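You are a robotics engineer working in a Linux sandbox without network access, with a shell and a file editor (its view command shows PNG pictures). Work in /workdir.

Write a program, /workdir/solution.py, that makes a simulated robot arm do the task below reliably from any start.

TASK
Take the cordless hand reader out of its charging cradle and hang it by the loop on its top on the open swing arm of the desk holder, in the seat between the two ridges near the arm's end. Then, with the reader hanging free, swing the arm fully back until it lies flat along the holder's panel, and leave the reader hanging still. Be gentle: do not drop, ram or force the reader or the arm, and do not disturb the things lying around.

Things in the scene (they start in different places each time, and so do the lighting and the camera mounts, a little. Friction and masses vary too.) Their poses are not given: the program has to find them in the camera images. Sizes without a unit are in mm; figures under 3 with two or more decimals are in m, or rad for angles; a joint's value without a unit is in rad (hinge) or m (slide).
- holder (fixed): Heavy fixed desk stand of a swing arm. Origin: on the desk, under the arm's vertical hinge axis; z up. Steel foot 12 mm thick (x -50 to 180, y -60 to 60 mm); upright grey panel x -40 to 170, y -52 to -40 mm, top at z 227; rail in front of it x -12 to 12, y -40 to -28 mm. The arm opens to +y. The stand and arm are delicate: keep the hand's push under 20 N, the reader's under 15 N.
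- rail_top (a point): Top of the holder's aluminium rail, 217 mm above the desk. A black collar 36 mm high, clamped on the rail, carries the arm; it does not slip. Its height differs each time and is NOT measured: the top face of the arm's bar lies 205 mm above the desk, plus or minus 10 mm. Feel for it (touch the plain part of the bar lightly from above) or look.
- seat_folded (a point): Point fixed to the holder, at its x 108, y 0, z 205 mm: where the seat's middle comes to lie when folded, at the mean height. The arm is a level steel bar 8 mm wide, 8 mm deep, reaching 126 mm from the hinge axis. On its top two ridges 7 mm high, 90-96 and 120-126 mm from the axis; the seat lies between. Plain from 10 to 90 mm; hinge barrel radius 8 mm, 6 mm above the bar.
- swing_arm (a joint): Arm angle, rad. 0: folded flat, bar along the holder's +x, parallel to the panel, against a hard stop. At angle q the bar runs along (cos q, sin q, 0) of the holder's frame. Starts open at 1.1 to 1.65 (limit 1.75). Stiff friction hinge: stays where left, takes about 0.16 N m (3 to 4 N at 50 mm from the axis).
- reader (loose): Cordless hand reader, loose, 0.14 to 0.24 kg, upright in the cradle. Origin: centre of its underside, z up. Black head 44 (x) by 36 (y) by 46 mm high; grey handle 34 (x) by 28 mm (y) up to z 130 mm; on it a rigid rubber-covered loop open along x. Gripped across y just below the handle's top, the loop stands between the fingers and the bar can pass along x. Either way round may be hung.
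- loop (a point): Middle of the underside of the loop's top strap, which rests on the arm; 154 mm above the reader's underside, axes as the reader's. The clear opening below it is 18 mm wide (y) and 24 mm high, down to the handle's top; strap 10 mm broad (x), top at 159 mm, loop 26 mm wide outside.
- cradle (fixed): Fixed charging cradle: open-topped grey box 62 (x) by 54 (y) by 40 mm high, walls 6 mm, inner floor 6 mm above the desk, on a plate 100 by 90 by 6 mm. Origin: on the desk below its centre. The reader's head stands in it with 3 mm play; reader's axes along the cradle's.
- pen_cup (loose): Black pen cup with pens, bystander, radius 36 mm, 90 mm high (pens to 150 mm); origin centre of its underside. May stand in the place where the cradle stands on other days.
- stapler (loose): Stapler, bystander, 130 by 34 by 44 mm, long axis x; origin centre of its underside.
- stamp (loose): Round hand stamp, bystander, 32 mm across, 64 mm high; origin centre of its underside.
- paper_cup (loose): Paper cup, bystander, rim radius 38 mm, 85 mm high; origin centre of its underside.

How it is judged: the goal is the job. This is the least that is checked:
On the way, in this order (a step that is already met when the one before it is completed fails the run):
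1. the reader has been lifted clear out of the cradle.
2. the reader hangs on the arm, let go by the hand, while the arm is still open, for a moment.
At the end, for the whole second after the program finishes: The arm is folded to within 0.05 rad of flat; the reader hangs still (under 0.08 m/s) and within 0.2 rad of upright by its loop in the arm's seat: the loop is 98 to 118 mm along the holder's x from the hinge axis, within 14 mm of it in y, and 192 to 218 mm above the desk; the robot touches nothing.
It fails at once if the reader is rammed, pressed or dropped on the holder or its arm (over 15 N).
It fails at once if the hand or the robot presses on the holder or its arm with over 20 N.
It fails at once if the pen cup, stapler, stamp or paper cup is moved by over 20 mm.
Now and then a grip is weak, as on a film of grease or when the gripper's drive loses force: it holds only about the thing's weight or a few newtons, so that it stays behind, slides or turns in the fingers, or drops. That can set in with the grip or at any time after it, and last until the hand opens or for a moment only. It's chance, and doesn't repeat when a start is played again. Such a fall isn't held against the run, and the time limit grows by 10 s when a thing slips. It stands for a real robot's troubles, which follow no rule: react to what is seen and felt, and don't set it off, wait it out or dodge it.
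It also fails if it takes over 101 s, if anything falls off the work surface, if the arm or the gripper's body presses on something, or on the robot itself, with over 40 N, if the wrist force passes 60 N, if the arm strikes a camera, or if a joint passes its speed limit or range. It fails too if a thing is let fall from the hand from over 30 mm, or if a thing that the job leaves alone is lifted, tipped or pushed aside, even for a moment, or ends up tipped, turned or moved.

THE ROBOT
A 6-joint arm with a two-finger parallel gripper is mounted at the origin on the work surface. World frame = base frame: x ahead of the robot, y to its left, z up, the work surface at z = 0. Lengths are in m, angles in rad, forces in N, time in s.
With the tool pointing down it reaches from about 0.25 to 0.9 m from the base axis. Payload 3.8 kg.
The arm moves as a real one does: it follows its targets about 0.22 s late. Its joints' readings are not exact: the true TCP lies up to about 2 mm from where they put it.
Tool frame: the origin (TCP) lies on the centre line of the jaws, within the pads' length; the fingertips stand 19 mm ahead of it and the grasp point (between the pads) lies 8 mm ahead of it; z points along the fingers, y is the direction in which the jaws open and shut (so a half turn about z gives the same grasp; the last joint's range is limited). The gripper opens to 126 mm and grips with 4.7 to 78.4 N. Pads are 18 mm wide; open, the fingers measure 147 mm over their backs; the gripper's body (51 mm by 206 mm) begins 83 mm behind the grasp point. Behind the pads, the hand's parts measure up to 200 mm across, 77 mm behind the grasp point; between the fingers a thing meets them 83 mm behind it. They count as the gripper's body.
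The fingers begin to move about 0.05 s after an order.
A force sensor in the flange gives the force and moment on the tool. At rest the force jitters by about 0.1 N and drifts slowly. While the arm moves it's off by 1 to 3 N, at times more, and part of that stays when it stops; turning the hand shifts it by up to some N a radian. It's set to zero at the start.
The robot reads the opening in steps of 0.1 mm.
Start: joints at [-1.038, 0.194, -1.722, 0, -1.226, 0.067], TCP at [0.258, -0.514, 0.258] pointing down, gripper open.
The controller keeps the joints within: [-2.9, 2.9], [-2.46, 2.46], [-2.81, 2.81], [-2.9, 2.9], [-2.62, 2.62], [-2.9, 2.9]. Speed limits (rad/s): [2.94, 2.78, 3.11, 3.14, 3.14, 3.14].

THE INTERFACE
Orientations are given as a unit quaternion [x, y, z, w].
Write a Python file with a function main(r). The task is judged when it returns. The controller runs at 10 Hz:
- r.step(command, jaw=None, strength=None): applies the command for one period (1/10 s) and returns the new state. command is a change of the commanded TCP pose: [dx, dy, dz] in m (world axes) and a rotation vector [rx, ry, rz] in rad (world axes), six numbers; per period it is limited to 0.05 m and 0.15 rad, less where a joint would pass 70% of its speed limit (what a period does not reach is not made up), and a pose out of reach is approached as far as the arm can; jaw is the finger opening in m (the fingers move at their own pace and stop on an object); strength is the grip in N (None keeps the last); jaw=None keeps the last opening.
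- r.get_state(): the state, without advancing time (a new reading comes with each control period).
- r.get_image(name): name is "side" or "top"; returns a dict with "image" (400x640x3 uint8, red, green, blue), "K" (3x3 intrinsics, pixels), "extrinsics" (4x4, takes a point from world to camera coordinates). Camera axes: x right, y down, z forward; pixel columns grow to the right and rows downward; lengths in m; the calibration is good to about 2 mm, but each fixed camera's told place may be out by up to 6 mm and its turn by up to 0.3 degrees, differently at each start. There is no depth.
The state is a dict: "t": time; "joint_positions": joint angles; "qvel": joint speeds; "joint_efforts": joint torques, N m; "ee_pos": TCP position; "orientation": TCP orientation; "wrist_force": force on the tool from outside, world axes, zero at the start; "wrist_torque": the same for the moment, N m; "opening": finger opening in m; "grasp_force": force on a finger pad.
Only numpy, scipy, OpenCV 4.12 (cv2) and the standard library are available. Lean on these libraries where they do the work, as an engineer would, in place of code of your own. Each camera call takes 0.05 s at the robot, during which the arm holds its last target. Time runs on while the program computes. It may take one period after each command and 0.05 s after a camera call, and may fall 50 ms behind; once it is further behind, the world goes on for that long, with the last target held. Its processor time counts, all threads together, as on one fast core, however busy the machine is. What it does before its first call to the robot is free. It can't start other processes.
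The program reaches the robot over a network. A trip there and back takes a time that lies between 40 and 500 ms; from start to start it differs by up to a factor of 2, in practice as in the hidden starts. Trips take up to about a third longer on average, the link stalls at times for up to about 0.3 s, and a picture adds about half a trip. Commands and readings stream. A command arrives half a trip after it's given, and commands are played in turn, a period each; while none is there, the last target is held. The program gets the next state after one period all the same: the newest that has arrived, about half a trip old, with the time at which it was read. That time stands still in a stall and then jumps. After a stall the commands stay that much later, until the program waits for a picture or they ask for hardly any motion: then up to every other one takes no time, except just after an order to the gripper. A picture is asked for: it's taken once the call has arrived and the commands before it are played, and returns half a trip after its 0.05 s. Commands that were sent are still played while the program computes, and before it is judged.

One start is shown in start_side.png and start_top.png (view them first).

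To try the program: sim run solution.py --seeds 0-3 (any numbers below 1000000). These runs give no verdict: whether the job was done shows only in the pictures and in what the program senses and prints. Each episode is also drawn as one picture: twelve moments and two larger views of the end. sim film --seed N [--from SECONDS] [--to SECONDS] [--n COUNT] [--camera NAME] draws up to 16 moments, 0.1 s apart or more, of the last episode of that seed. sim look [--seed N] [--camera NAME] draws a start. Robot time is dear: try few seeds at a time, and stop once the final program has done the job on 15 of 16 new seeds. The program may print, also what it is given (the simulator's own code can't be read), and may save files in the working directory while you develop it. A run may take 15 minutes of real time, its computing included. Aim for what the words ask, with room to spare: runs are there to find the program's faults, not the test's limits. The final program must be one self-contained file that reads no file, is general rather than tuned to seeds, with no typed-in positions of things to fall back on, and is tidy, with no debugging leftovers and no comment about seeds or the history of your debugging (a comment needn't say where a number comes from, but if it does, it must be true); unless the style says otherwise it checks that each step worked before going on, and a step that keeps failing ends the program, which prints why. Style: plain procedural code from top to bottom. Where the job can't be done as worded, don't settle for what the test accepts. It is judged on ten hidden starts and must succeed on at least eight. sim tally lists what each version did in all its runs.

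View /workdir/start_side.png

View /workdir/start_top.png

```bash
cd /workdir; ls -la; sim --help; sim run --help; sim look --help; sim film --help; nproc; python3 -c "import cv2,scipy,sys;print(cv2.__version__,scipy.__version__,sys.version)"
```

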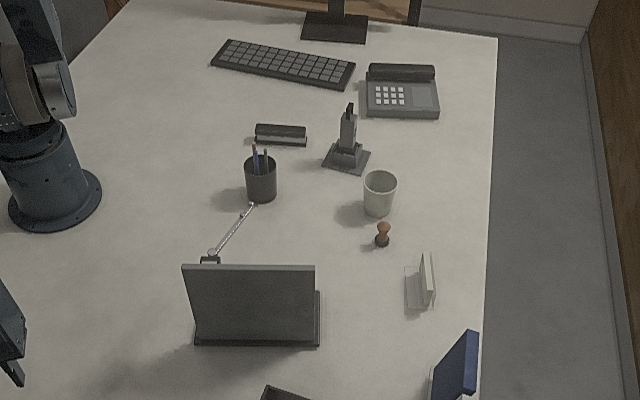

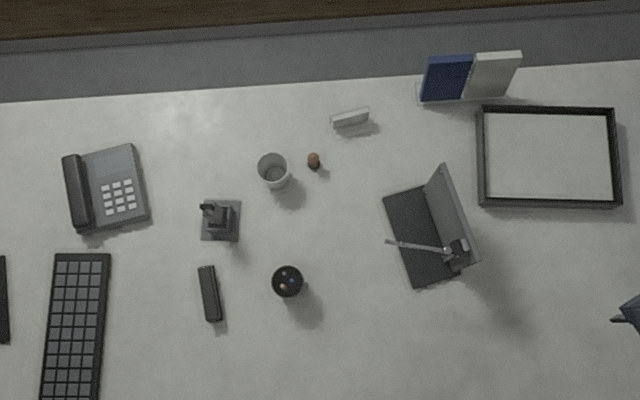

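```text
total 668
drwxr-xr-x  3 agent agent   4096 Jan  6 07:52 .
drwxr-xr-x 23 root  root    4096 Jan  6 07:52 ..
drwxr-xr-x  2 agent agent   4096 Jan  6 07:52 pics
-rw-r--r--  1 agent agent 349645 Jan  1  1970 start_side.png
-rw-r--r--  1 agent agent 318060 Jan  1  1970 start_top.png
usage: sim [-h] {run,look,film,tally} ...

positional arguments:
  {run,look,film,tally}

options:
  -h, --help            show this help message and exit
usage: sim run [-h] [--seeds SEEDS] [--film] program

positional arguments:
  program

options:
  -h, --help     show this help message and exit
  --seeds SEEDS
  --film
usage: sim look [-h] [--seed SEED] [--camera CAMERA]

options:
  -h, --help       show this help message and exit
  --seed SEED
  --camera CAMERA
usage: sim film [-h] [--seed SEED] [--from START] [--to STOP] [--n N]
                [--camera CAMERA]

options:
  -h, --help       show this help message and exit
  --seed SEED
  --from START
  --to STOP
  --n N
  --camera CAMERA
4
4.12.0 1.16.1 3.13.15 (main, Aug  5 2026, 12:25:43) [GCC 15.3.0]
```

```bash
cd /workdir; for s in 0 1 2; do sim look --seed $s; done; sim look --seed 3 --camera top; ls -la pics; sim tally
```

```text
picture: /workdir/pics/look_1.png
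picture: /workdir/pics/look_2.png
picture: /workdir/pics/look_3.png
picture: /workdir/pics/look_4.png
total 1384
drwxr-xr-x 2 agent agent   4096 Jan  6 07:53 .
drwxr-xr-x 3 agent agent   4096 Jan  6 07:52 ..
-rw-r--r-- 1 agent agent 366154 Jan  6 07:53 look_1.png
-rw-r--r-- 1 agent agent 355411 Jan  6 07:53 look_2.png
-rw-r--r-- 1 agent agent 356962 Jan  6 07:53 look_3.png
-rw-r--r-- 1 agent agent 322236 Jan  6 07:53 look_4.png
no runs yet
```

```bash
cd /workdir; mkdir -p data; cat > cap.py <<'E'
import numpy as np, time, pickle, os
def main(r):
    s=r.get_state()
    d={'s':s}
    for n in ('top','side'):
        d[n]=[r.get_image(n) for _ in range(3)]
        print(r.get_state()['t'])
    k=len(os.listdir('/workdir/data'))
    pickle.dump(d,open('/workdir/data/c%d.pkl'%time.time_ns(),'wb'))
    print(s); print(d['top'][0]['K'],d['top'][0]['extrinsics'],d['side'][0]['K'],d['side'][0]['extrinsics'])
E
sim run cap.py --seeds 0-3; ls data pics
```

```text
seed 0: ran (2.47 s)
  peaks (forces smoothed over 0.04 s; joint_speed as a share of its limit): {'wrist_N': 0.03, 'joint_speed': 0.0}
  printed:
    0.5333
    1.1167
    {'t': 0.0, 'joint_positions': array([-1.03780147e+00,  1.94217897e-01, -1.72382345e+00,  7.67460565e-05,
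           -1.22570006e+00,  6.71959167e-02]), 'qvel': array([ 3.65411077e-04, -1.81503650e-04, -7.88377042e-04, -2.39410994e-04,
            3.35266203e-04, -7.86996616e-05]), 'joint_efforts': array([ 3.78961895e-02, -5.10933656e+01,  2.34531617e+01, -9.33444033e-01,
           -1.50774115e-02,  1.87598851e-02]), 'ee_pos': array([ 0.25788159, -0.5130863 ,  0.25640784]), 'orientation': array([ 8.51208503e-01, -5.24826570e-01, -9.33484085e-04, -5.33099840e-04]), 'wrist_force': array([0., 0., 0.]), 'wrist_torque': array([-6.29018201e-05, -8.85048704e-04,  5.35375165e-04]), 'grasp_force': 0.0, 'opening': 0.126148}
    [[538.15847669   0.         327.80409216]
     [  0.         538.15847669 200.47136977]
     [  0.           0.           1.        ]] [[-0.02550681 -0.99967212 -0.00224912  0.04868766]
     [-0.97769879  0.02541518 -0.20846856  0.60578681]
     [ 0.20845737 -0.00311841 -0.97802648  1.1605224 ]
     [ 0.          0.          0.          1.        ]] [[585.73995664   0.         318.4654274 ]
     [  0.         585.73995664 192.12775193]
     [  0.           0.           1.        ]] [[ 0.97447085  0.22441001  0.00683382 -0.58427536]
     [ 0.16035352 -0.67436463 -0.72077673  0.03350029]
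     [-0.15714103  0.70347175 -0.69313361  1.30329071]
     [ 0.          0.          0.          1.        ]]
seed 1: ran (2.52 s)
  peaks (forces smoothed over 0.04 s; joint_speed as a share of its limit): {'wrist_N': 0.03, 'joint_speed': 0.0}
  printed:
    0.5583
    1.1667
    {'t': 0.0, 'joint_positions': array([-1.03779956e+00,  1.94219645e-01, -1.72382611e+00,  7.48476459e-05,
           -1.22569952e+00,  6.72009614e-02]), 'qvel': array([-6.68442462e-05,  1.23206206e-04, -6.96184433e-04, -5.27477663e-06,
            1.53809784e-03,  4.66707290e-04]), 'joint_efforts': array([ 4.80605735e-02, -5.11548296e+01,  2.34763603e+01, -9.26483168e-01,
            3.67180275e-02,  4.36598462e-02]), 'ee_pos': array([ 0.25788144, -0.51308505,  0.25640565]), 'orientation': array([ 8.51207847e-01, -5.24827630e-01, -9.35613535e-04, -5.33209127e-04]), 'wrist_force': array([0., 0., 0.]), 'wrist_torque': array([0.01025822, 0.00683842, 0.00386541]), 'grasp_force': 0.0, 'opening': 0.126148}
    [[538.15847669   0.         327.80409216]
     [  0.         538.15847669 200.47136977]
     [  0.           0.           1.        ]] [[-4.00380655e-02 -9.99151889e-01 -9.61535841e-03  7.31347329e-02]
     [-9.75518272e-01  4.11699909e-02 -2.16030398e-01  6.01014273e-01]
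     [ 2.16243044e-01  7.30518596e-04 -9.76339291e-01  1.17985365e+00]
     [ 0.00000000e+00  0.00000000e+00  0.00000000e+00  1.00000000e+00]] [[585.73995664   0.         318.4654274 ]
     [  0.         585.73995664 192.12775193]
     [  0.           0.           1.        ]] [[ 0.97960853  0.19986262 -0.02054395 -0.58359866]
     [ 0.12594279 -0.6905119  -0.71227223  0.05992929]
     [-0.15654243  0.69516059 -0.70160261  1.30446416]
     [ 0.          0.          0.          1.        ]]
seed 2: ran (2.69 s)
  peaks (forces smoothed over 0.04 s; joint_speed as a share of its limit): {'wrist_N': 0.03, 'joint_speed': 0.0}
  printed:
    0.6333
    1.3333
    {'t': 0.0, 'joint_positions': array([-1.03779699e+00,  1.94219710e-01, -1.72382488e+00,  7.65682047e-05,
           -1.22570160e+00,  6.72024915e-02]), 'qvel': array([-0.00014479, -0.00026706,  0.00023509,  0.00024627,  0.00123522,
           -0.00053832]), 'joint_efforts': array([ 3.80645731e-02, -5.11961463e+01,  2.34513299e+01, -9.34378443e-01,
           -1.08243111e-02, -3.37525491e-02]), 'ee_pos': array([ 0.25788316, -0.51308404,  0.25640612]), 'orientation': array([ 8.51207966e-01, -5.24827437e-01, -9.35641198e-04, -5.34136128e-04]), 'wrist_force': array([0., 0., 0.]), 'wrist_torque': array([-0.00015748,  0.00149029,  0.00112382]), 'grasp_force': 0.0, 'opening': 0.126148}
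    [[538.15847669   0.         327.80409216]
     [  0.         538.15847669 200.47136977]
     [  0.           0.           1.        ]] [[-0.10457561 -0.99451411  0.00237292  0.09714639]
     [-0.97171277  0.10166939 -0.21316103  0.60370526]
     [ 0.2117504  -0.02459724 -0.9770142   1.18660663]
     [ 0.          0.          0.          1.        ]] [[585.73995664   0.         318.4654274 ]
     [  0.         585.73995664 192.12775193]
     [  0.           0.           1.        ]] [[ 0.97618602  0.21663065  0.01149003 -0.59617834]
     [ 0.16421572 -0.70330726 -0.69165894  0.01986771]
     [-0.1417535   0.67707463 -0.72213287  1.31149944]
     [ 0.          0.          0.          1.        ]]
seed 3: ran (2.32 s)
  peaks (forces smoothed over 0.04 s; joint_speed as a share of its limit): {'wrist_N': 0.03, 'joint_speed': 0.0}
  printed:
    0.4667
    0.975
    {'t': 0.0, 'joint_positions': array([-1.03779884e+00,  1.94219367e-01, -1.72382679e+00,  7.63514647e-05,
           -1.22569696e+00,  6.71999565e-02]), 'qvel': array([-2.47734153e-04,  3.25331506e-04, -9.40022087e-05,  3.70697441e-04,
            7.32982342e-04, -3.91531814e-04]), 'joint_efforts': array([-1.16581313e-03, -5.12655626e+01,  2.34407703e+01, -8.81792561e-01,
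            1.12941298e-02, -6.71071545e-03]), 'ee_pos': array([ 0.25788246, -0.51308505,  0.2564054 ]), 'orientation': array([ 8.51208166e-01, -5.24827115e-01, -9.34325352e-04, -5.33329571e-04]), 'wrist_force': array([0., 0., 0.]), 'wrist_torque': array([-0.00807573,  0.00126488,  0.00615633]), 'grasp_force': 0.0, 'opening': 0.126148}
    [[538.15847669   0.         327.80409216]
     [  0.         538.15847669 200.47136977]
     [  0.           0.           1.        ]] [[ 0.02304568 -0.99971595 -0.00607639  0.04717812]
     [-0.98303412 -0.02155398 -0.18215197  0.58823472]
     [ 0.18196926  0.01017111 -0.98325161  1.20138424]
     [ 0.          0.          0.          1.        ]] [[585.73995664   0.         318.4654274 ]
     [  0.         585.73995664 192.12775193]
     [  0.           0.           1.        ]] [[ 0.97506763  0.22181214  0.00651873 -0.57177525]
     [ 0.16038606 -0.6841337  -0.71150361  0.03747736]
     [-0.15336046  0.69480965 -0.7026522   1.28341828]
     [ 0.          0.          0.          1.        ]]
4 run
data:
c1799222054454479183.pkl
c1799222054459297026.pkl
c1799222054596219813.pkl
c1799222054663962458.pkl

pics:
look_1.png
look_2.png
look_3.png
look_4.png
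```

```bash
cd /workdir; sed -i '/print(s)/d;/print(r.get/d' cap.py; sim run cap.py --seeds 4-15 | grep -c ran; cat > mont.py <<'E'
import pickle,glob,cv2,numpy as np
fs=sorted(glob.glob('data/c*.pkl'))
for n in('top','side'):
    ims=[]
    for i,f in enumerate(fs):
        im=pickle.load(open(f,'rb'))[n][0]['image'][...,::-1]
        im=(im[60:380,130:560] if n=='top' else im[60:380,100:530]).copy()
        cv2.putText(im,str(i),(5,20),0,.7,(0,0,255),2); ims.append(im)
    cv2.imwrite(f'm_{n}.png',np.vstack([np.hstack(ims[k:k+4]) for k in range(0,16,4)]))
E
python3 mont.py
```

View /workdir/m_top.png

View /workdir/m_side.png

```text
12
```

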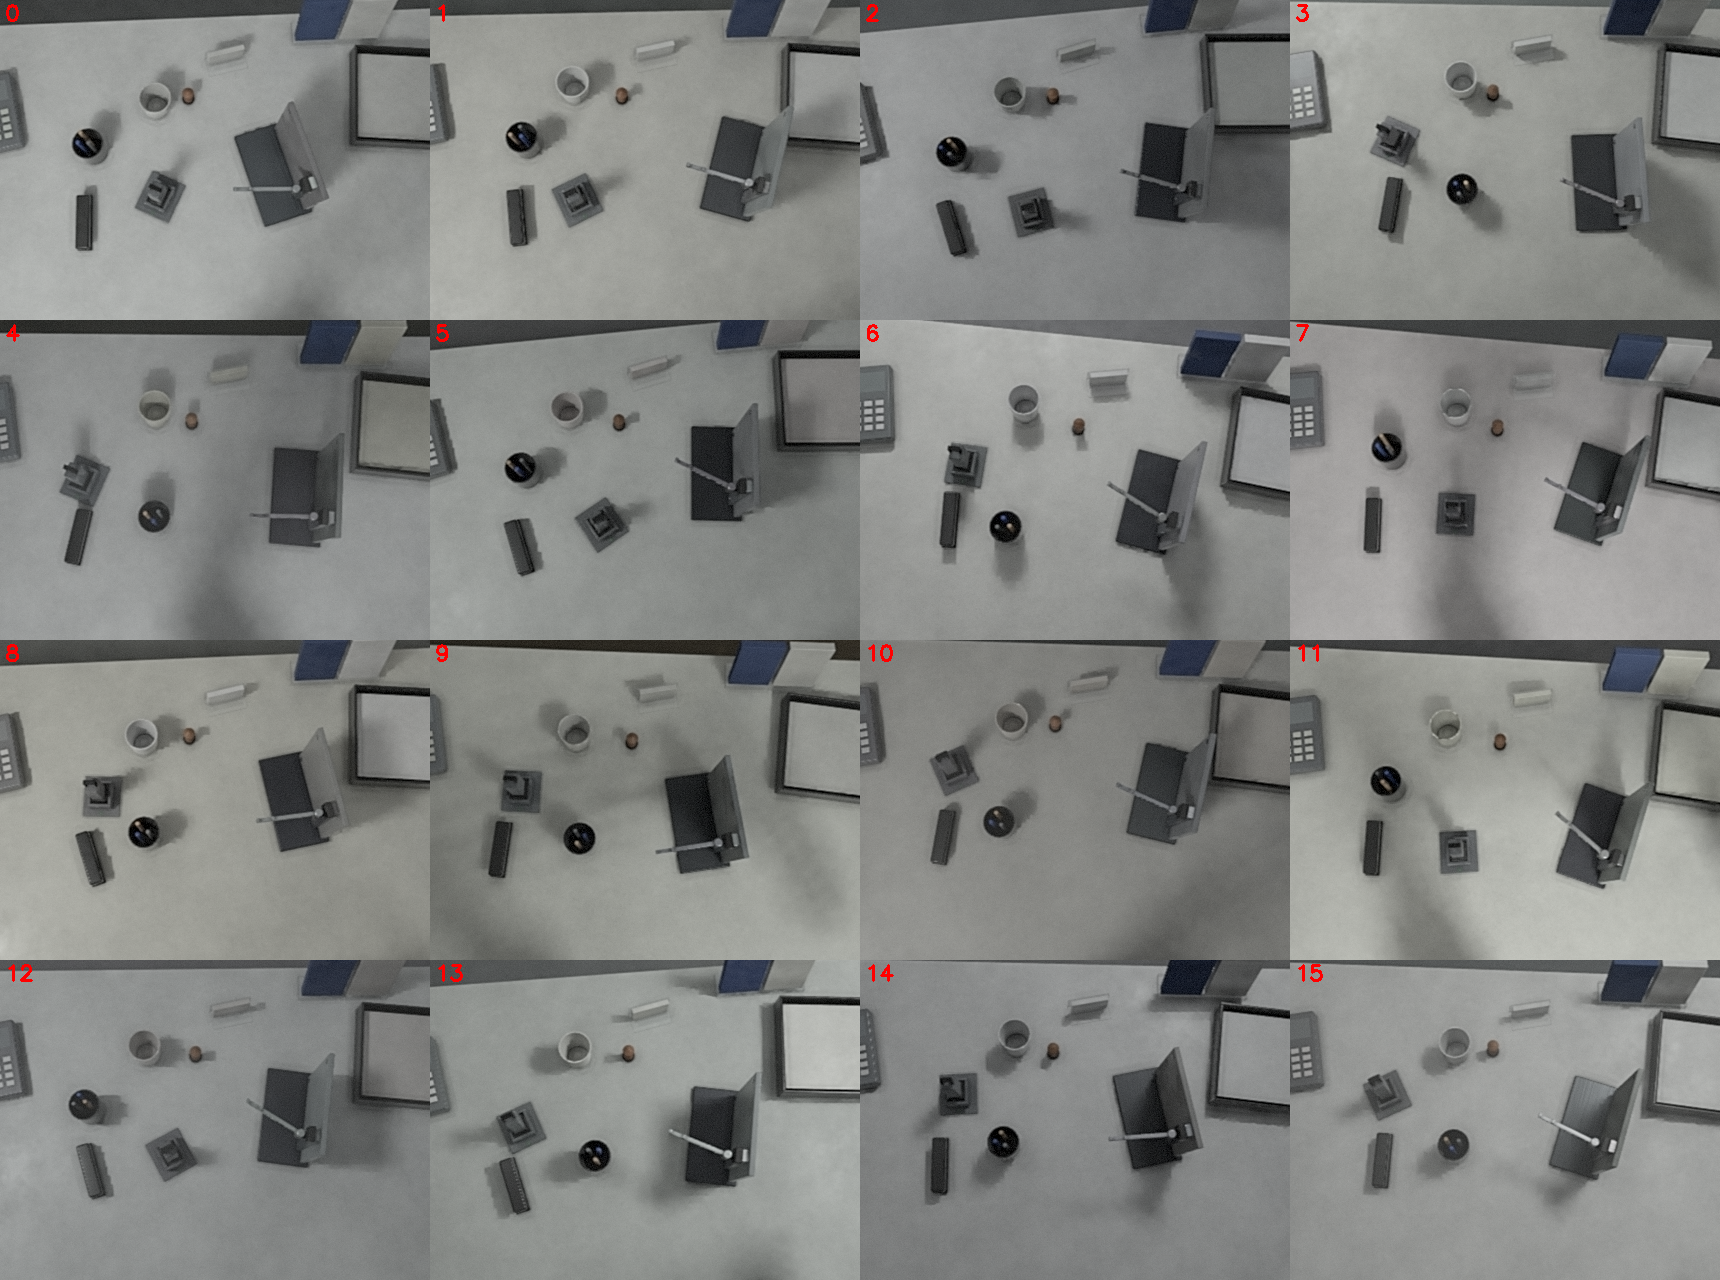

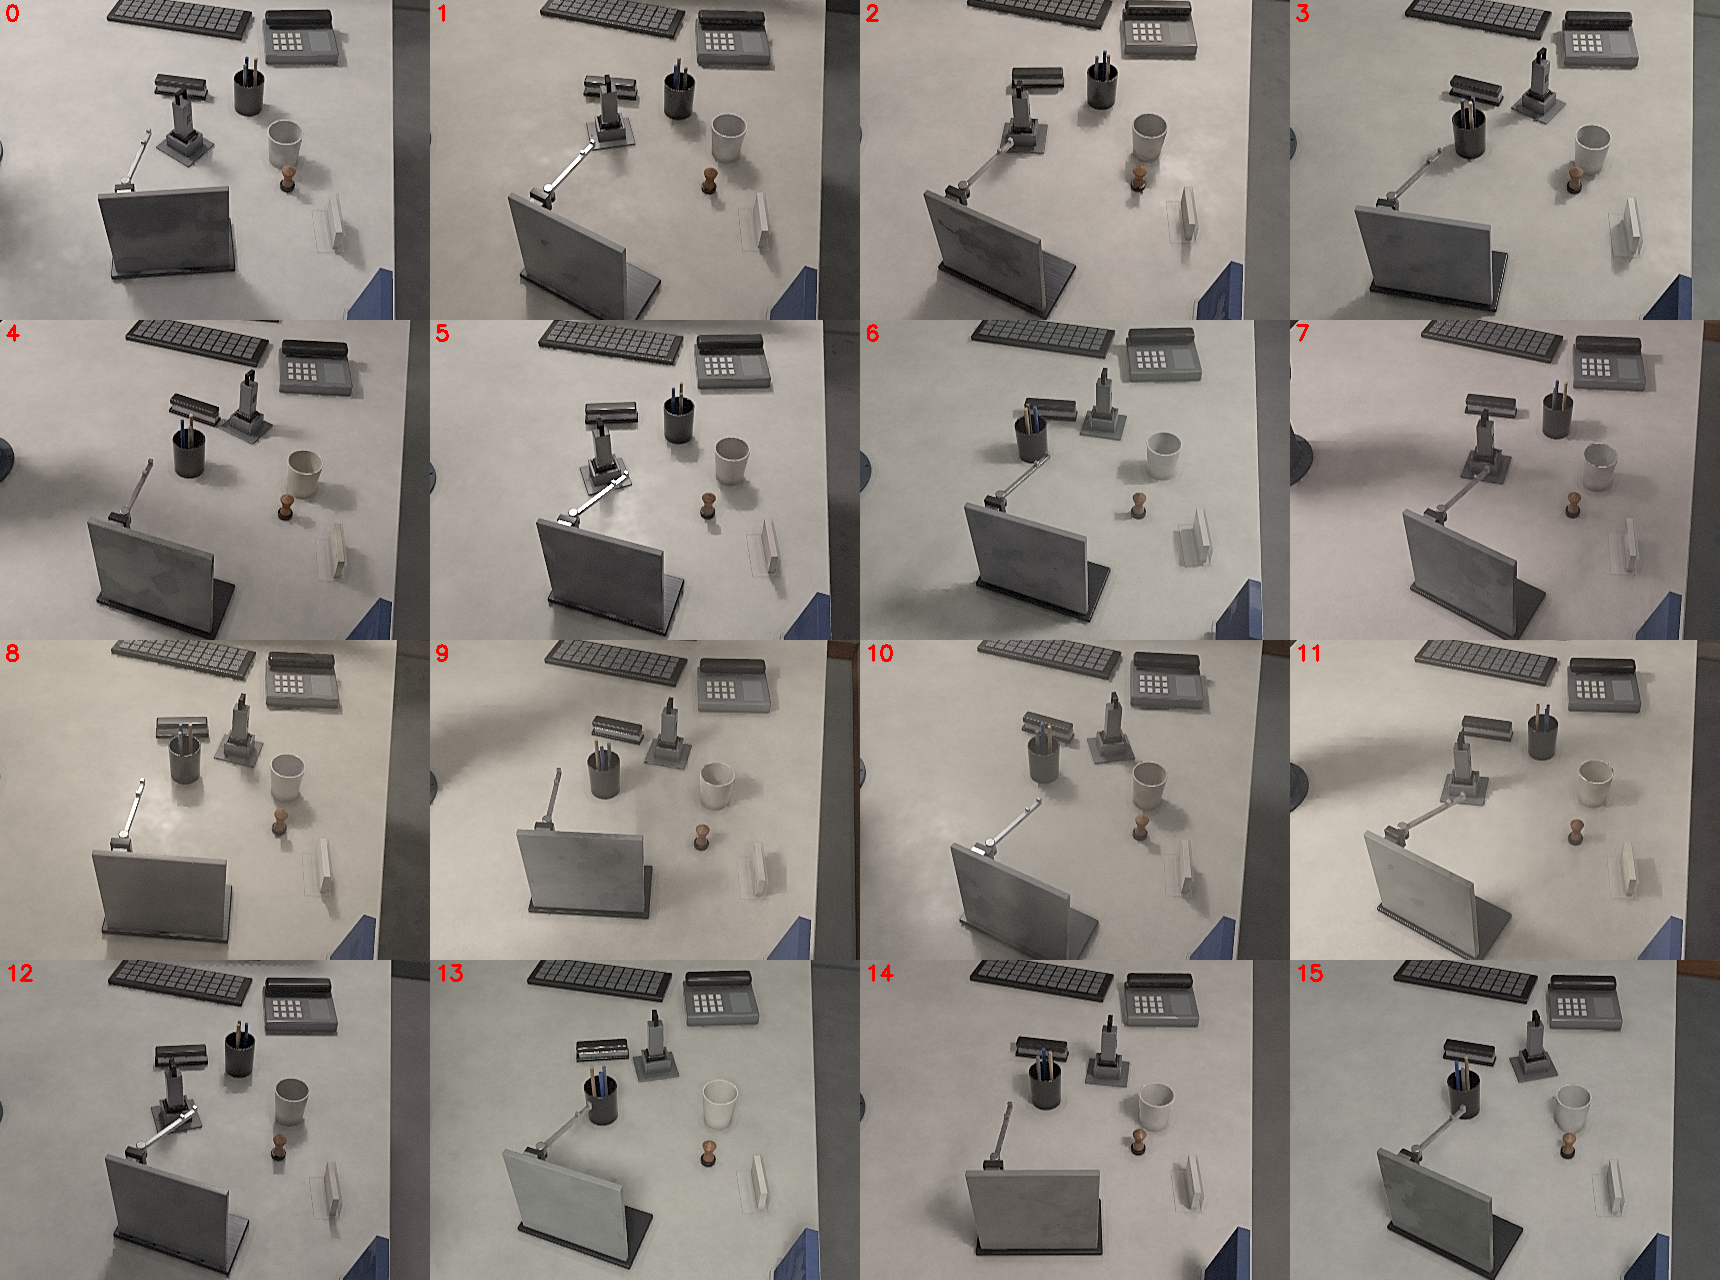

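```bash
cd /workdir; cat > zoom.py <<'E'
import pickle,glob,cv2,numpy as np
fs=sorted(glob.glob('data/c*.pkl'))
def crop(i,n,x,y,w=60):
    d=pickle.load(open(fs[i],'rb'))[n]
    im=np.mean([q['image'][...,::-1] for q in d],0)
    ox=130 if n=='top' else 100
    x=x%430+ox;y=y%320+60
    return cv2.resize(np.clip(im[y-w:y+w,x-w:x+w]*1.4,0,255).astype(np.uint8),(480,480),interpolation=cv2.INTER_CUBIC)
rows=[[crop(0,'top',160,195,40),crop(0,'side',185,128,45),crop(0,'top',280,180,60),crop(0,'side',135,165,50)],
[crop(3,'top',1395,140,40),crop(3,'side',1540,85,45),crop(3,'top',1605,185,60),crop(3,'side',1410,185,50)],
[crop(13,'top',520,1125,40),crop(13,'side',655,1045,45),crop(13,'top',715,1135,60),crop(13,'side',560,1130,50)]]
cv2.imwrite('z.png',np.vstack([np.hstack(r) for r in rows]))
d=pickle.load(open(fs[0],'rb'))['top']; print(np.std(d[0]['image'].astype(float)-d[1]['image']),d[0].keys())
E
python3 zoom.py
```

View /workdir/z.png

```text
3.2537424046548304 dict_keys(['image', 'K', 'extrinsics'])
```

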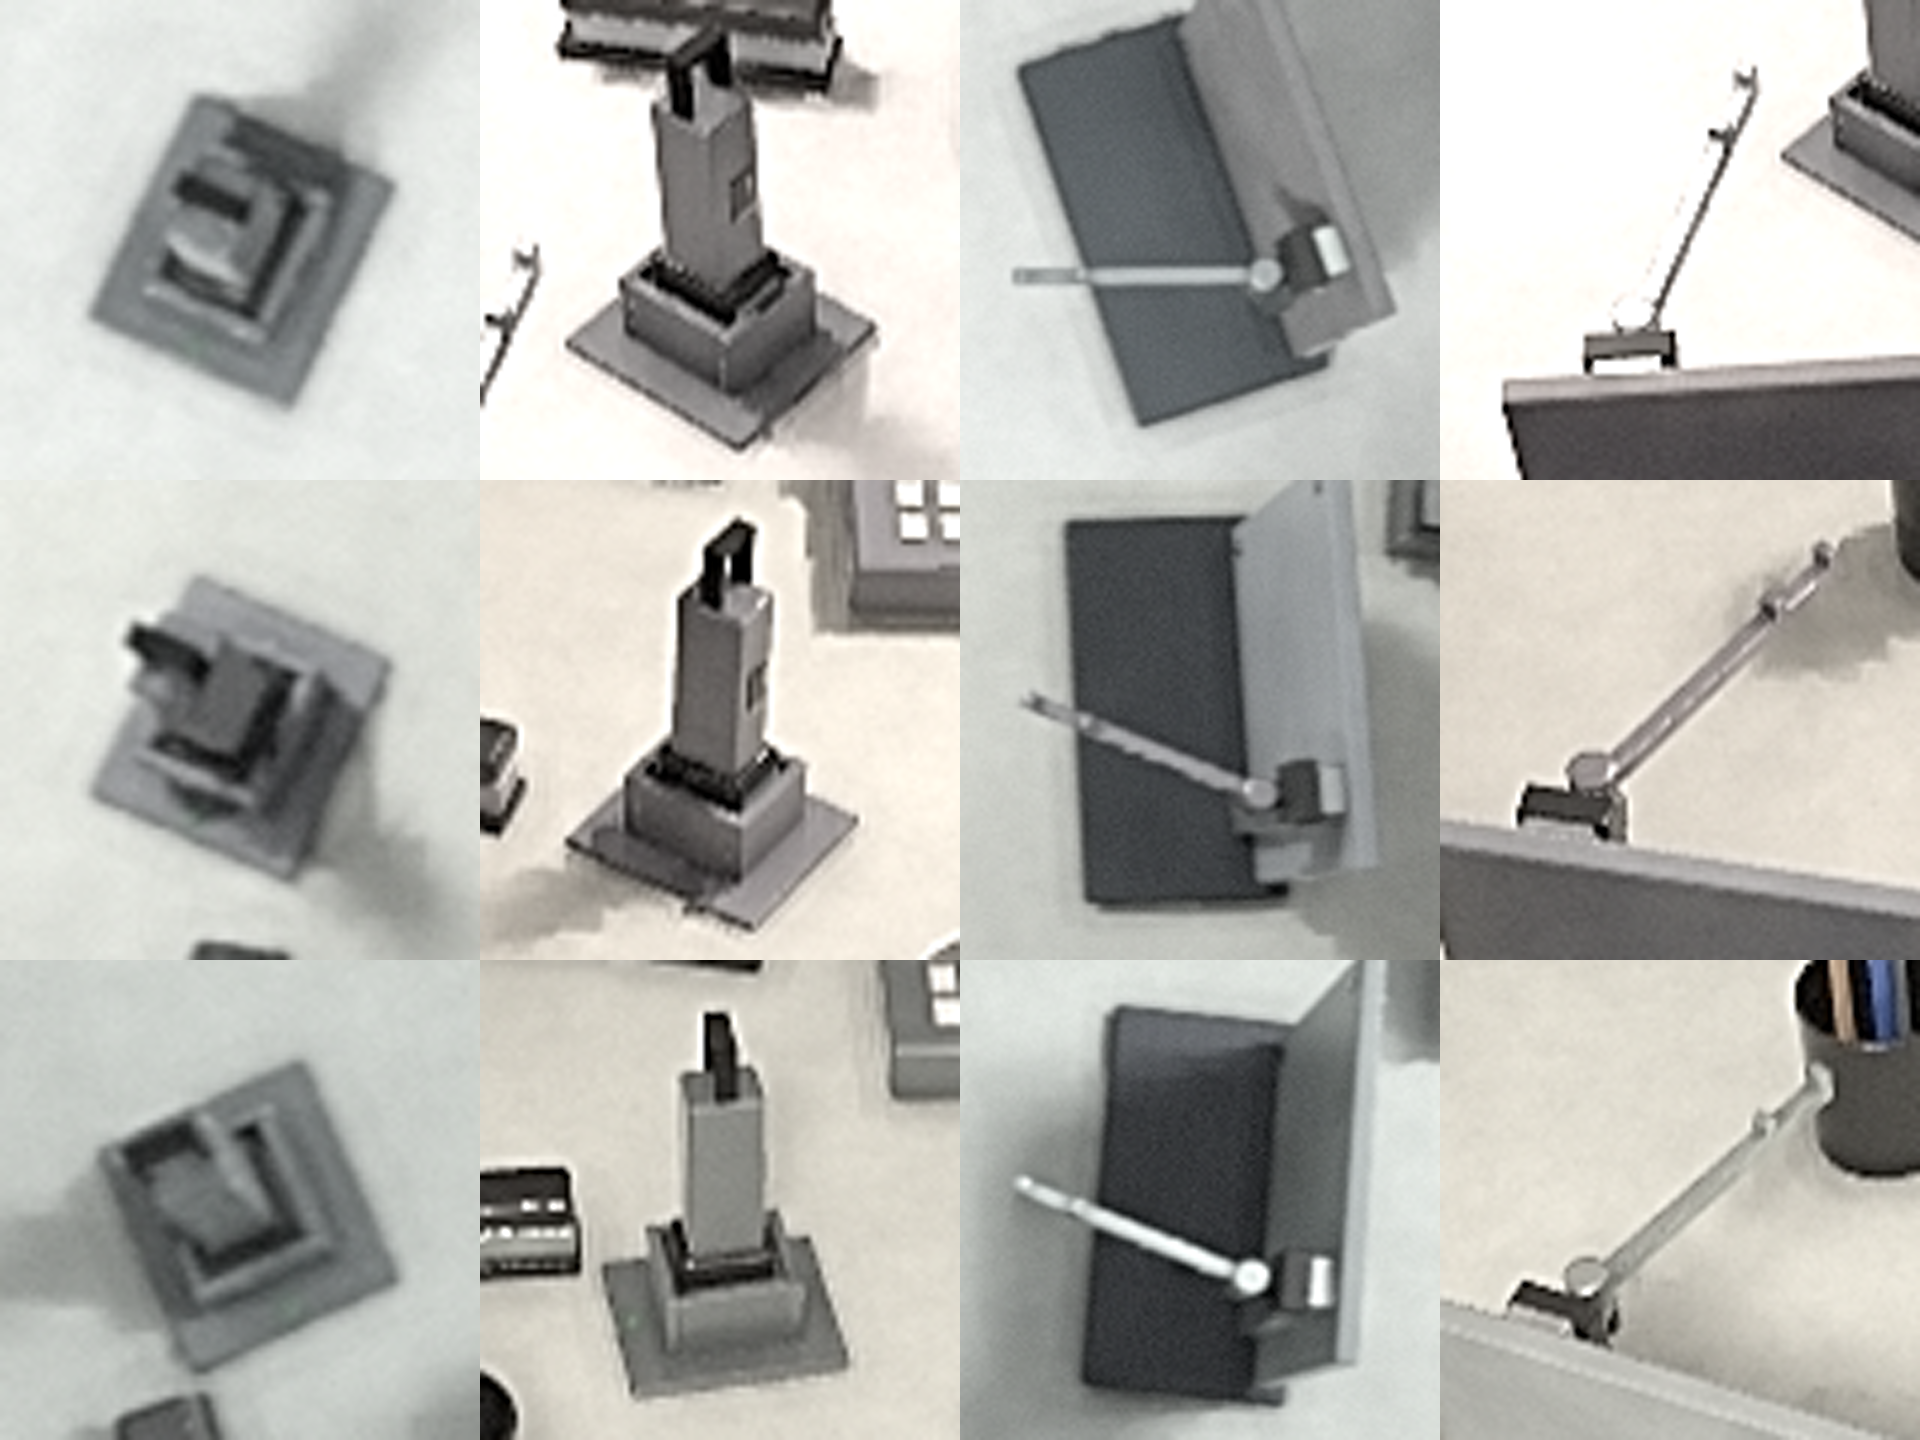

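```bash
cd /workdir; cat > vis.py <<'E'
import cv2
import numpy as np
from scipy.ndimage import map_coordinates
from scipy.optimize import least_squares
from scipy.spatial.transform import Rotation

cv2.setNumThreads(1)
MM = 1e-3
UP = np.array([0.0, 0.0, 1.0])

# Shapes: boxes as (x0, x1, y0, y1, z0, z1) in the thing's own frame.
HOLDER = MM * np.array([(-50, 180, -60, 60, 0, 12), (-40, 170, -52, -40, 12, 227)])
ARM = MM * np.array([(10, 126, -4, 4, -8, 0), (90, 96, -4, 4, 0, 7), (120, 126, -4, 4, 0, 7)])
CRADLE = MM * np.array([(-50, 50, -45, 45, 0, 6), (-31, 31, -27, 27, 6, 40)])
READER = MM * np.array([(-22, 22, -18, 18, 0, 46), (-17, 17, -14, 14, 46, 130), (-5, 5, -13, -9, 130, 154),
                        (-5, 5, 9, 13, 130, 154), (-5, 5, -13, 13, 154, 159)])
STAPLER = MM * np.array([(-65, 65, -17, 17, 0, 44)])

DESK_LOW, DESK_HIGH, CELL = np.array([0.2, -0.5]), np.array([0.9, 0.45]), 2.5 * MM


def pose(x, y, z, yaw):
    T = np.eye(4)
    T[:2, :2] = [[np.cos(yaw), -np.sin(yaw)], [np.sin(yaw), np.cos(yaw)]]
    T[:3, 3] = x, y, z
    return T


def nudge(v):
    T = np.eye(4)
    T[:3, :3] = Rotation.from_rotvec(v[3:]).as_matrix()
    T[:3, 3] = v[:3]
    return T


def apply(T, points):
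    return np.asarray(points) @ T[:3, :3].T + T[:3, 3]


def project(view, points):
    p = apply(view["E"], points) @ view["K"].T
    return p[..., :2] / p[..., 2:]


def make_view(shots):
    image = np.mean([s["image"] for s in shots], axis=0).astype(np.float32)
    grey = np.log(cv2.GaussianBlur(image.mean(axis=2), (0, 0), 0.6) + 20)
    return {"K": np.array(shots[0]["K"]), "E": np.array(shots[0]["extrinsics"]), "grey": grey, "image": image,
            "gx": cv2.Scharr(grey, -1, 1, 0, scale=1 / 32), "gy": cv2.Scharr(grey, -1, 0, 1, scale=1 / 32)}


def box_edges(boxes, spacing=4 * MM):
    points, tangents = [], []
    for box in boxes.reshape(-1, 3, 2):
        for axis in range(3):
            length = box[axis, 1] - box[axis, 0]
            n = max(1, round(length / spacing))
            span = list(box)
            span[axis] = box[axis, 0] + (np.arange(n) + 0.5) * length / n
            points.append(np.stack(np.meshgrid(*span), axis=-1).reshape(-1, 3))
            tangents.append(np.tile(np.eye(3)[axis], (4 * n, 1)))
    return np.vstack(points), np.vstack(tangents)


def in_sight(view, points, bodies):
    eye = np.linalg.inv(view["E"])[:3, 3]
    uv = project(view, points)
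    seen = np.all((uv > 6) & (uv < np.array(view["grey"].shape[::-1]) - 7), axis=1)
    for boxes, T in bodies:
        inverse = np.linalg.inv(T)
        start = apply(inverse, points)
        ray = apply(inverse, eye) - start + 1e-12
        for box in boxes:
            a, b = (box[0::2] + 0.1 * MM - start) / ray, (box[1::2] - 0.1 * MM - start) / ray
            seen &= np.minimum(a, b).max(axis=1).clip(0) > np.maximum(a, b).min(axis=1)
    return seen


def edge_profiles(view, points, tangents, offsets):
    uv = project(view, points)
    along = project(view, points + MM * tangents) - uv
    normal = along[:, ::-1] * [1, -1] / np.linalg.norm(along, axis=1, keepdims=True)
    at = (uv[:, None] + offsets[:, None] * normal[:, None]).T[::-1]
    gx, gy = (map_coordinates(view[g], at, order=1).T for g in ("gx", "gy"))
    across = np.abs(gx * normal[:, :1] + gy * normal[:, 1:])
    lengthwise = np.abs(gx * normal[:, 1:] - gy * normal[:, :1])
    return uv, normal, (across - 0.5 * lengthwise).clip(0)


def visible_edges(view, body, bodies):
    boxes, T = body
    points, tangents = box_edges(boxes)
    seen = in_sight(view, apply(T, points), bodies)
    return points[seen], tangents[seen]


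def edge_score(views, body, others=()):
    T, strength = body[1], []
    for view in views:
        points, tangents = visible_edges(view, body, [body, *others])
        strength.append(edge_profiles(view, apply(T, points), tangents @ T[:3, :3].T, np.zeros(1))[2][:, 0])
    strength = np.concatenate(strength)
    return np.mean(strength / (strength + 0.04)) if len(strength) else 0.0


def fit_edges(scene, start, sigma, reaches=(4, 3, 2, 1.5), others=()):
    x = np.array(start, float)
    for reach in reaches:
        offsets = np.arange(-reach - 0.25, reach + 0.3, 0.25)
        views, bodies = scene(x)
        matches = []
        for i, view in enumerate(views):
            for j, body in enumerate(bodies):
                T = body[1]
                points, tangents = visible_edges(view, body, [*bodies, *others])
                uv, normal, g = edge_profiles(view, apply(T, points), tangents @ T[:3, :3].T, offsets)
                peaks = g[:, 1:-1] * ((g[:, 1:-1] >= g[:, :-2]) & (g[:, 1:-1] >= g[:, 2:]))
                peaks = peaks / (peaks + 0.04) * np.exp(-0.5 * (offsets[1:-1] / reach) ** 2)
                target = np.sum(uv * normal, axis=1) + offsets[1:-1][peaks.argmax(axis=1)]
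                matches.append((i, j, points, normal, target, peaks.max(axis=1)))

        def misfit(x):
            views, bodies = scene(x)
            return np.concatenate([w * (np.sum(project(views[i], apply(bodies[j][1], p)) * n, axis=1) - target)
                                   for i, j, p, n, target, w in matches])

        def residuals(x):
            e = misfit(x)
            return np.r_[e / (1 + (e / (0.2 * reach)) ** 2) ** 0.35, (x - start) / sigma]

        x = least_squares(residuals, x, x_scale=sigma, max_nfev=4).x
    return x


def plane_edges(views, z):
    size = np.round((DESK_HIGH - DESK_LOW) / CELL).astype(int)
    grid = np.array([[CELL, 0, DESK_LOW[0]], [0, CELL, DESK_LOW[1]], [0, 0, z], [0, 0, 1]])
    field = 0
    for view in views:
        flat = cv2.warpPerspective(view["grey"], view["K"] @ view["E"][:3] @ grid, tuple(size),
                                   flags=cv2.INTER_LINEAR | cv2.WARP_INVERSE_MAP, borderMode=cv2.BORDER_REPLICATE)
        g = cv2.Scharr(flat, -1, 1, 0, scale=1 / 32) + 1j * cv2.Scharr(flat, -1, 0, 1, scale=1 / 32)
        field = field + g ** 2 / (np.abs(g) ** 2 + 0.03 ** 2)
    return [cv2.GaussianBlur(part.astype(np.float32), (0, 0), 1.2) for part in (field.real, field.imag)]


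def rectangle(box):
    points, tangents = box_edges(box[None], 5 * MM)
    top = points[:, 2] == box[5]
    return box[5], points[top, :2], np.arctan2(tangents[top, 0], -tangents[top, 1])


def circle(radius, z):
    angles = np.linspace(0, 2 * np.pi, 48, endpoint=False)
    return z, radius * np.c_[np.cos(angles), np.sin(angles)], angles


def match_outlines(views, outlines, yaws, count):
    best, best_yaw = -np.inf, 0.0
    fields = [plane_edges(views, z) for z, _, _ in outlines]
    half = int(max(np.linalg.norm(points, axis=1).max() for _, points, _ in outlines) / CELL) + 2
    for yaw in yaws:
        score = 0
        for field, (_, points, normals) in zip(fields, outlines):
            col, row = np.round(points @ pose(0, 0, 0, yaw)[:2, :2].T / CELL).astype(int).T + half
            for part, wave in zip(field, (np.cos, np.sin)):
                kernel = np.zeros((2 * half + 1,) * 2, np.float32)
                np.add.at(kernel, (row, col), wave(2 * (normals + yaw)) / len(points))
                score = score + cv2.filter2D(part, -1, kernel, borderType=cv2.BORDER_CONSTANT)
        best_yaw = np.where(score > best, yaw, best_yaw)
        best = np.maximum(best, score)
    rows, cols = np.nonzero(best == cv2.dilate(best, np.ones((7, 7))))
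    order = np.argsort(-best[rows, cols])[:count]
    return [np.r_[DESK_LOW + CELL * np.array([c, r]), best_yaw[r, c], best[r,c]] for r, c in zip(rows[order], cols[order])]
E
cat > t1.py <<'E'
import pickle,glob,time
from vis import *
np.set_printoptions(precision=3,suppress=True,linewidth=200)
for f in sorted(glob.glob('data/c*.pkl')):
    d=pickle.load(open(f,'rb')); V=[make_view(d[n]) for n in('top','side')]
    t=time.process_time()
    print('H',*match_outlines(V,[rectangle(b) for b in HOLDER],np.arange(-np.pi,np.pi,0.07),2),time.process_time()-t);t=time.process_time()
    print(' C',*match_outlines(V,[rectangle(b) for b in CRADLE],np.arange(-np.pi/2,np.pi/2,0.1),2),time.process_time()-t)
    print(' cup',*match_outlines(V,[circle(.036,.088)],[0],3))
    print(' st',*match_outlines(V,[rectangle(STAPLER[0])],np.arange(-np.pi/2,np.pi/2,0.1),3))
E
OMP_NUM_THREADS=1 python3 t1.py
```

```text
H [ 0.468 -0.145  0.288  1.341] [ 0.403  0.302 -0.062  1.313] 7.187018105
 C [ 0.488  0.142 -0.471  1.232] [ 0.495  0.133 -0.571  1.205] 4.340205448000001
 cup [0.605 0.297 0.    0.868] [0.71  0.128 0.    0.74 ] [0.708 0.142 0.    0.67 ]
 st [ 0.44   0.305 -0.071  0.879] [ 0.613 -0.393  1.529  0.737] [0.45  0.27  0.029 0.656]
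H [ 0.483 -0.203 -0.272  1.743] [ 0.562 -0.222 -0.342  1.119] 7.148416231999999
 C [0.478 0.152 0.429 1.618] [ 0.62  -0.23   1.229  1.124] 4.321120310000001
 cup [0.74  0.155 0.    1.178] [0.615 0.272 0.    1.074] [0.427 0.208 0.    0.51 ]
 st [0.44  0.287 0.129 0.974] [0.448 0.263 0.129 0.854] [ 0.833 -0.057 -1.371  0.617]
H [ 0.46  -0.195 -0.272  1.889] [ 0.532 -0.215 -0.272  1.392] 7.072345113999997
 C [0.458 0.115 0.129 1.798] [ 0.593 -0.22   1.329  1.066] 4.3413644140000045
 cup [0.735 0.135 0.    1.463] [0.605 0.28  0.    1.277] [0.48  0.032 0.    0.59 ]
 st [0.438 0.297 0.229 1.118] [0.445 0.272 0.229 0.923] [0.453 0.258 0.229 0.774]
H [ 0.438 -0.208  0.078  1.648] [0.535 0.185 3.088 0.971] 6.855888759999999
 C [ 0.595  0.282 -0.371  1.43 ] [ 0.573 -0.193 -1.571  1.04 ] 4.133690641999998
 cup [0.47  0.115 0.    1.28 ] [0.732 0.125 0.    1.231] [0.42  0.062 0.    0.484]
 st [ 0.438  0.28  -0.171  0.942] [ 0.845 -0.425 -1.471  0.679] [ 0.453  0.238 -0.071  0.669]
H [ 0.475 -0.198 -0.062  1.988] [0.532 0.205 2.948 1.262] 6.423032617000004
 C [ 0.575  0.302 -0.371  1.441] [ 0.61  -0.2    1.529  0.956] 3.7610249809999985
 cup [0.48  0.13  0.    1.159] [0.735 0.135 0.    1.146] [0.51  0.055 0.    0.444]
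 st [ 0.443  0.3   -0.171  1.232] [ 0.455  0.263 -0.171  0.842] [ 0.617 -0.388 -1.571  0.653]
H [ 0.492 -0.162 -0.132  1.922] [0.497 0.215 3.088 1.051] 6.545837046000003
 C [0.463 0.113 0.529 1.705] [ 0.627 -0.172  1.429  1.002] 3.4002792659999983
 cup [0.735 0.162 0.    1.401] [0.603 0.28  0.    1.309] [0.61  0.21  0.    0.589]
 st [0.43  0.302 0.229 1.227] [0.435 0.277 0.229 1.158] [0.448 0.245 0.229 0.639]
H [ 0.478 -0.16  -0.132  1.877] [ 0.59  -0.27   2.948  1.135] 6.539951903000002
 C [0.583 0.28  0.029 1.815] [0.583 0.258 0.029 1.019] 4.322784170000006
 cup [0.732 0.155 0.    1.334] [0.438 0.16  0.    1.138] [0.585 0.182 0.    0.414]
 st [0.445 0.29  0.129 1.087] [0.412 0.285 0.129 0.8  ] [0.458 0.253 0.029 0.686]
H [ 0.502 -0.185 -0.272  2.006] [ 0.603 -0.307  2.878  1.152] 6.056935331000005
 C [0.485 0.12  0.029 1.752] [ 0.637 -0.21   1.329  1.013] 3.9269822460000086
 cup [0.613 0.287 0.    1.228] [0.735 0.14  0.    0.988] [0.71  0.142 0.    0.478]
 st [0.438 0.305 0.129 1.198] [0.46  0.307 0.129 0.938] [0.453 0.265 0.129 0.775]
H [ 0.502 -0.198  0.148  1.617] [ 0.8   -0.343 -1.672  1.081] 7.152809661999996
 C [ 0.593  0.275 -0.071  1.312] [ 0.633 -0.167 -1.371  0.841] 3.793660762000002
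 cup [0.718 0.165 0.    0.995] [0.497 0.167 0.    0.846] [0.51  0.1   0.    0.561]
 st [0.448 0.292 0.329 1.001] [0.453 0.272 0.329 0.797] [ 0.615 -0.232  0.129  0.586]
H [ 0.455 -0.152  0.148  1.792] [ 0.353  0.307 -0.062  1.268] 7.1107943060000025
 C [ 0.583  0.277 -0.071  1.372] [ 0.588 -0.122 -1.371  0.831] 4.129055878000003
 cup [0.468 0.128 0.    1.251] [0.715 0.145 0.    0.856] [0.56  0.277 0.    0.403]
 st [ 0.443  0.305 -0.071  1.103] [ 0.455  0.263 -0.071  0.821] [ 0.615 -0.397 -1.571  0.642]
H [ 0.505 -0.203 -0.202  1.829] [ 0.593 -0.222 -0.202  1.228] 7.3393445859999815
 C [0.613 0.282 0.429 1.539] [ 0.512 -0.17  -0.171  0.83 ] 3.794150153000004
 cup [0.722 0.147 0.    1.027] [0.483 0.16  0.    0.998] [ 0.63  -0.362  0.     0.492]
 st [ 0.448  0.295 -0.171  0.965] [ 0.593 -0.4   -1.271  0.656] [ 0.603 -0.28  -0.171  0.545]
H [ 0.435 -0.185 -0.272  1.895] [ 0.52  -0.21  -0.272  1.262] 6.903421976000004
 C [0.44  0.118 0.129 1.602] [ 0.573 -0.212  1.229  1.077] 3.730980576999997
 cup [0.583 0.292 0.    1.179] [0.728 0.165 0.    0.878] [ 0.615 -0.253  0.     0.489]
 st [0.432 0.315 0.029 1.066] [0.453 0.275 0.029 0.928] [ 0.63  -0.393 -1.271  0.684]
H [ 0.502 -0.16  -0.132  1.573] [ 0.373  0.315 -0.062  1.053] 6.893749167999999
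 C [0.48  0.113 0.429 1.31 ] [ 0.647 -0.17   1.429  0.795] 3.9293460720000155
 cup [0.725 0.17  0.    1.138] [0.588 0.307 0.    1.024] [0.492 0.108 0.    0.425]
 st [0.44  0.3   0.329 1.012] [0.445 0.272 0.329 0.975] [0.45  0.258 0.229 0.829]
H [ 0.448 -0.15  -0.202  1.783] [ 0.795 -0.338 -1.672  1.097] 7.513207980000004
 C [0.565 0.292 0.329 1.582] [ 0.58  -0.167  1.329  0.91 ] 4.350109092000025
 cup [0.478 0.12  0.    1.094] [0.732 0.15  0.    1.033] [0.495 0.047 0.    0.461]
 st [0.432 0.307 0.229 1.225] [0.44  0.268 0.229 0.929] [0.422 0.343 0.229 0.805]
H [ 0.492 -0.19   0.218  1.878] [ 0.64  -0.253 -2.932  1.151] 7.334549422999999
 C [0.605 0.28  0.029 1.454] [ 0.473 -0.185 -1.371  0.799] 4.327909468999991
 cup [0.483 0.155 0.    1.034] [0.732 0.13  0.    0.783] [0.73  0.14  0.    0.772]
 st [ 0.617 -0.397  1.529  0.735] [ 0.84  -0.27   1.429  0.734] [0.43  0.302 0.029 0.732]
H [ 0.485 -0.162 -0.272  2.001] [ 0.565 -0.182 -0.342  1.334] 7.044947151999992
 C [0.608 0.305 0.529 1.594] [ 0.62  -0.188  1.229  0.908] 4.112395009000011
 cup [0.483 0.133 0.    1.337] [0.722 0.14  0.    1.019] [0.72  0.07  0.    0.429]
 st [ 0.448  0.295 -0.071  1.139] [0.46  0.258 0.029 0.8  ] [ 0.825 -0.05  -1.371  0.75 ]
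```

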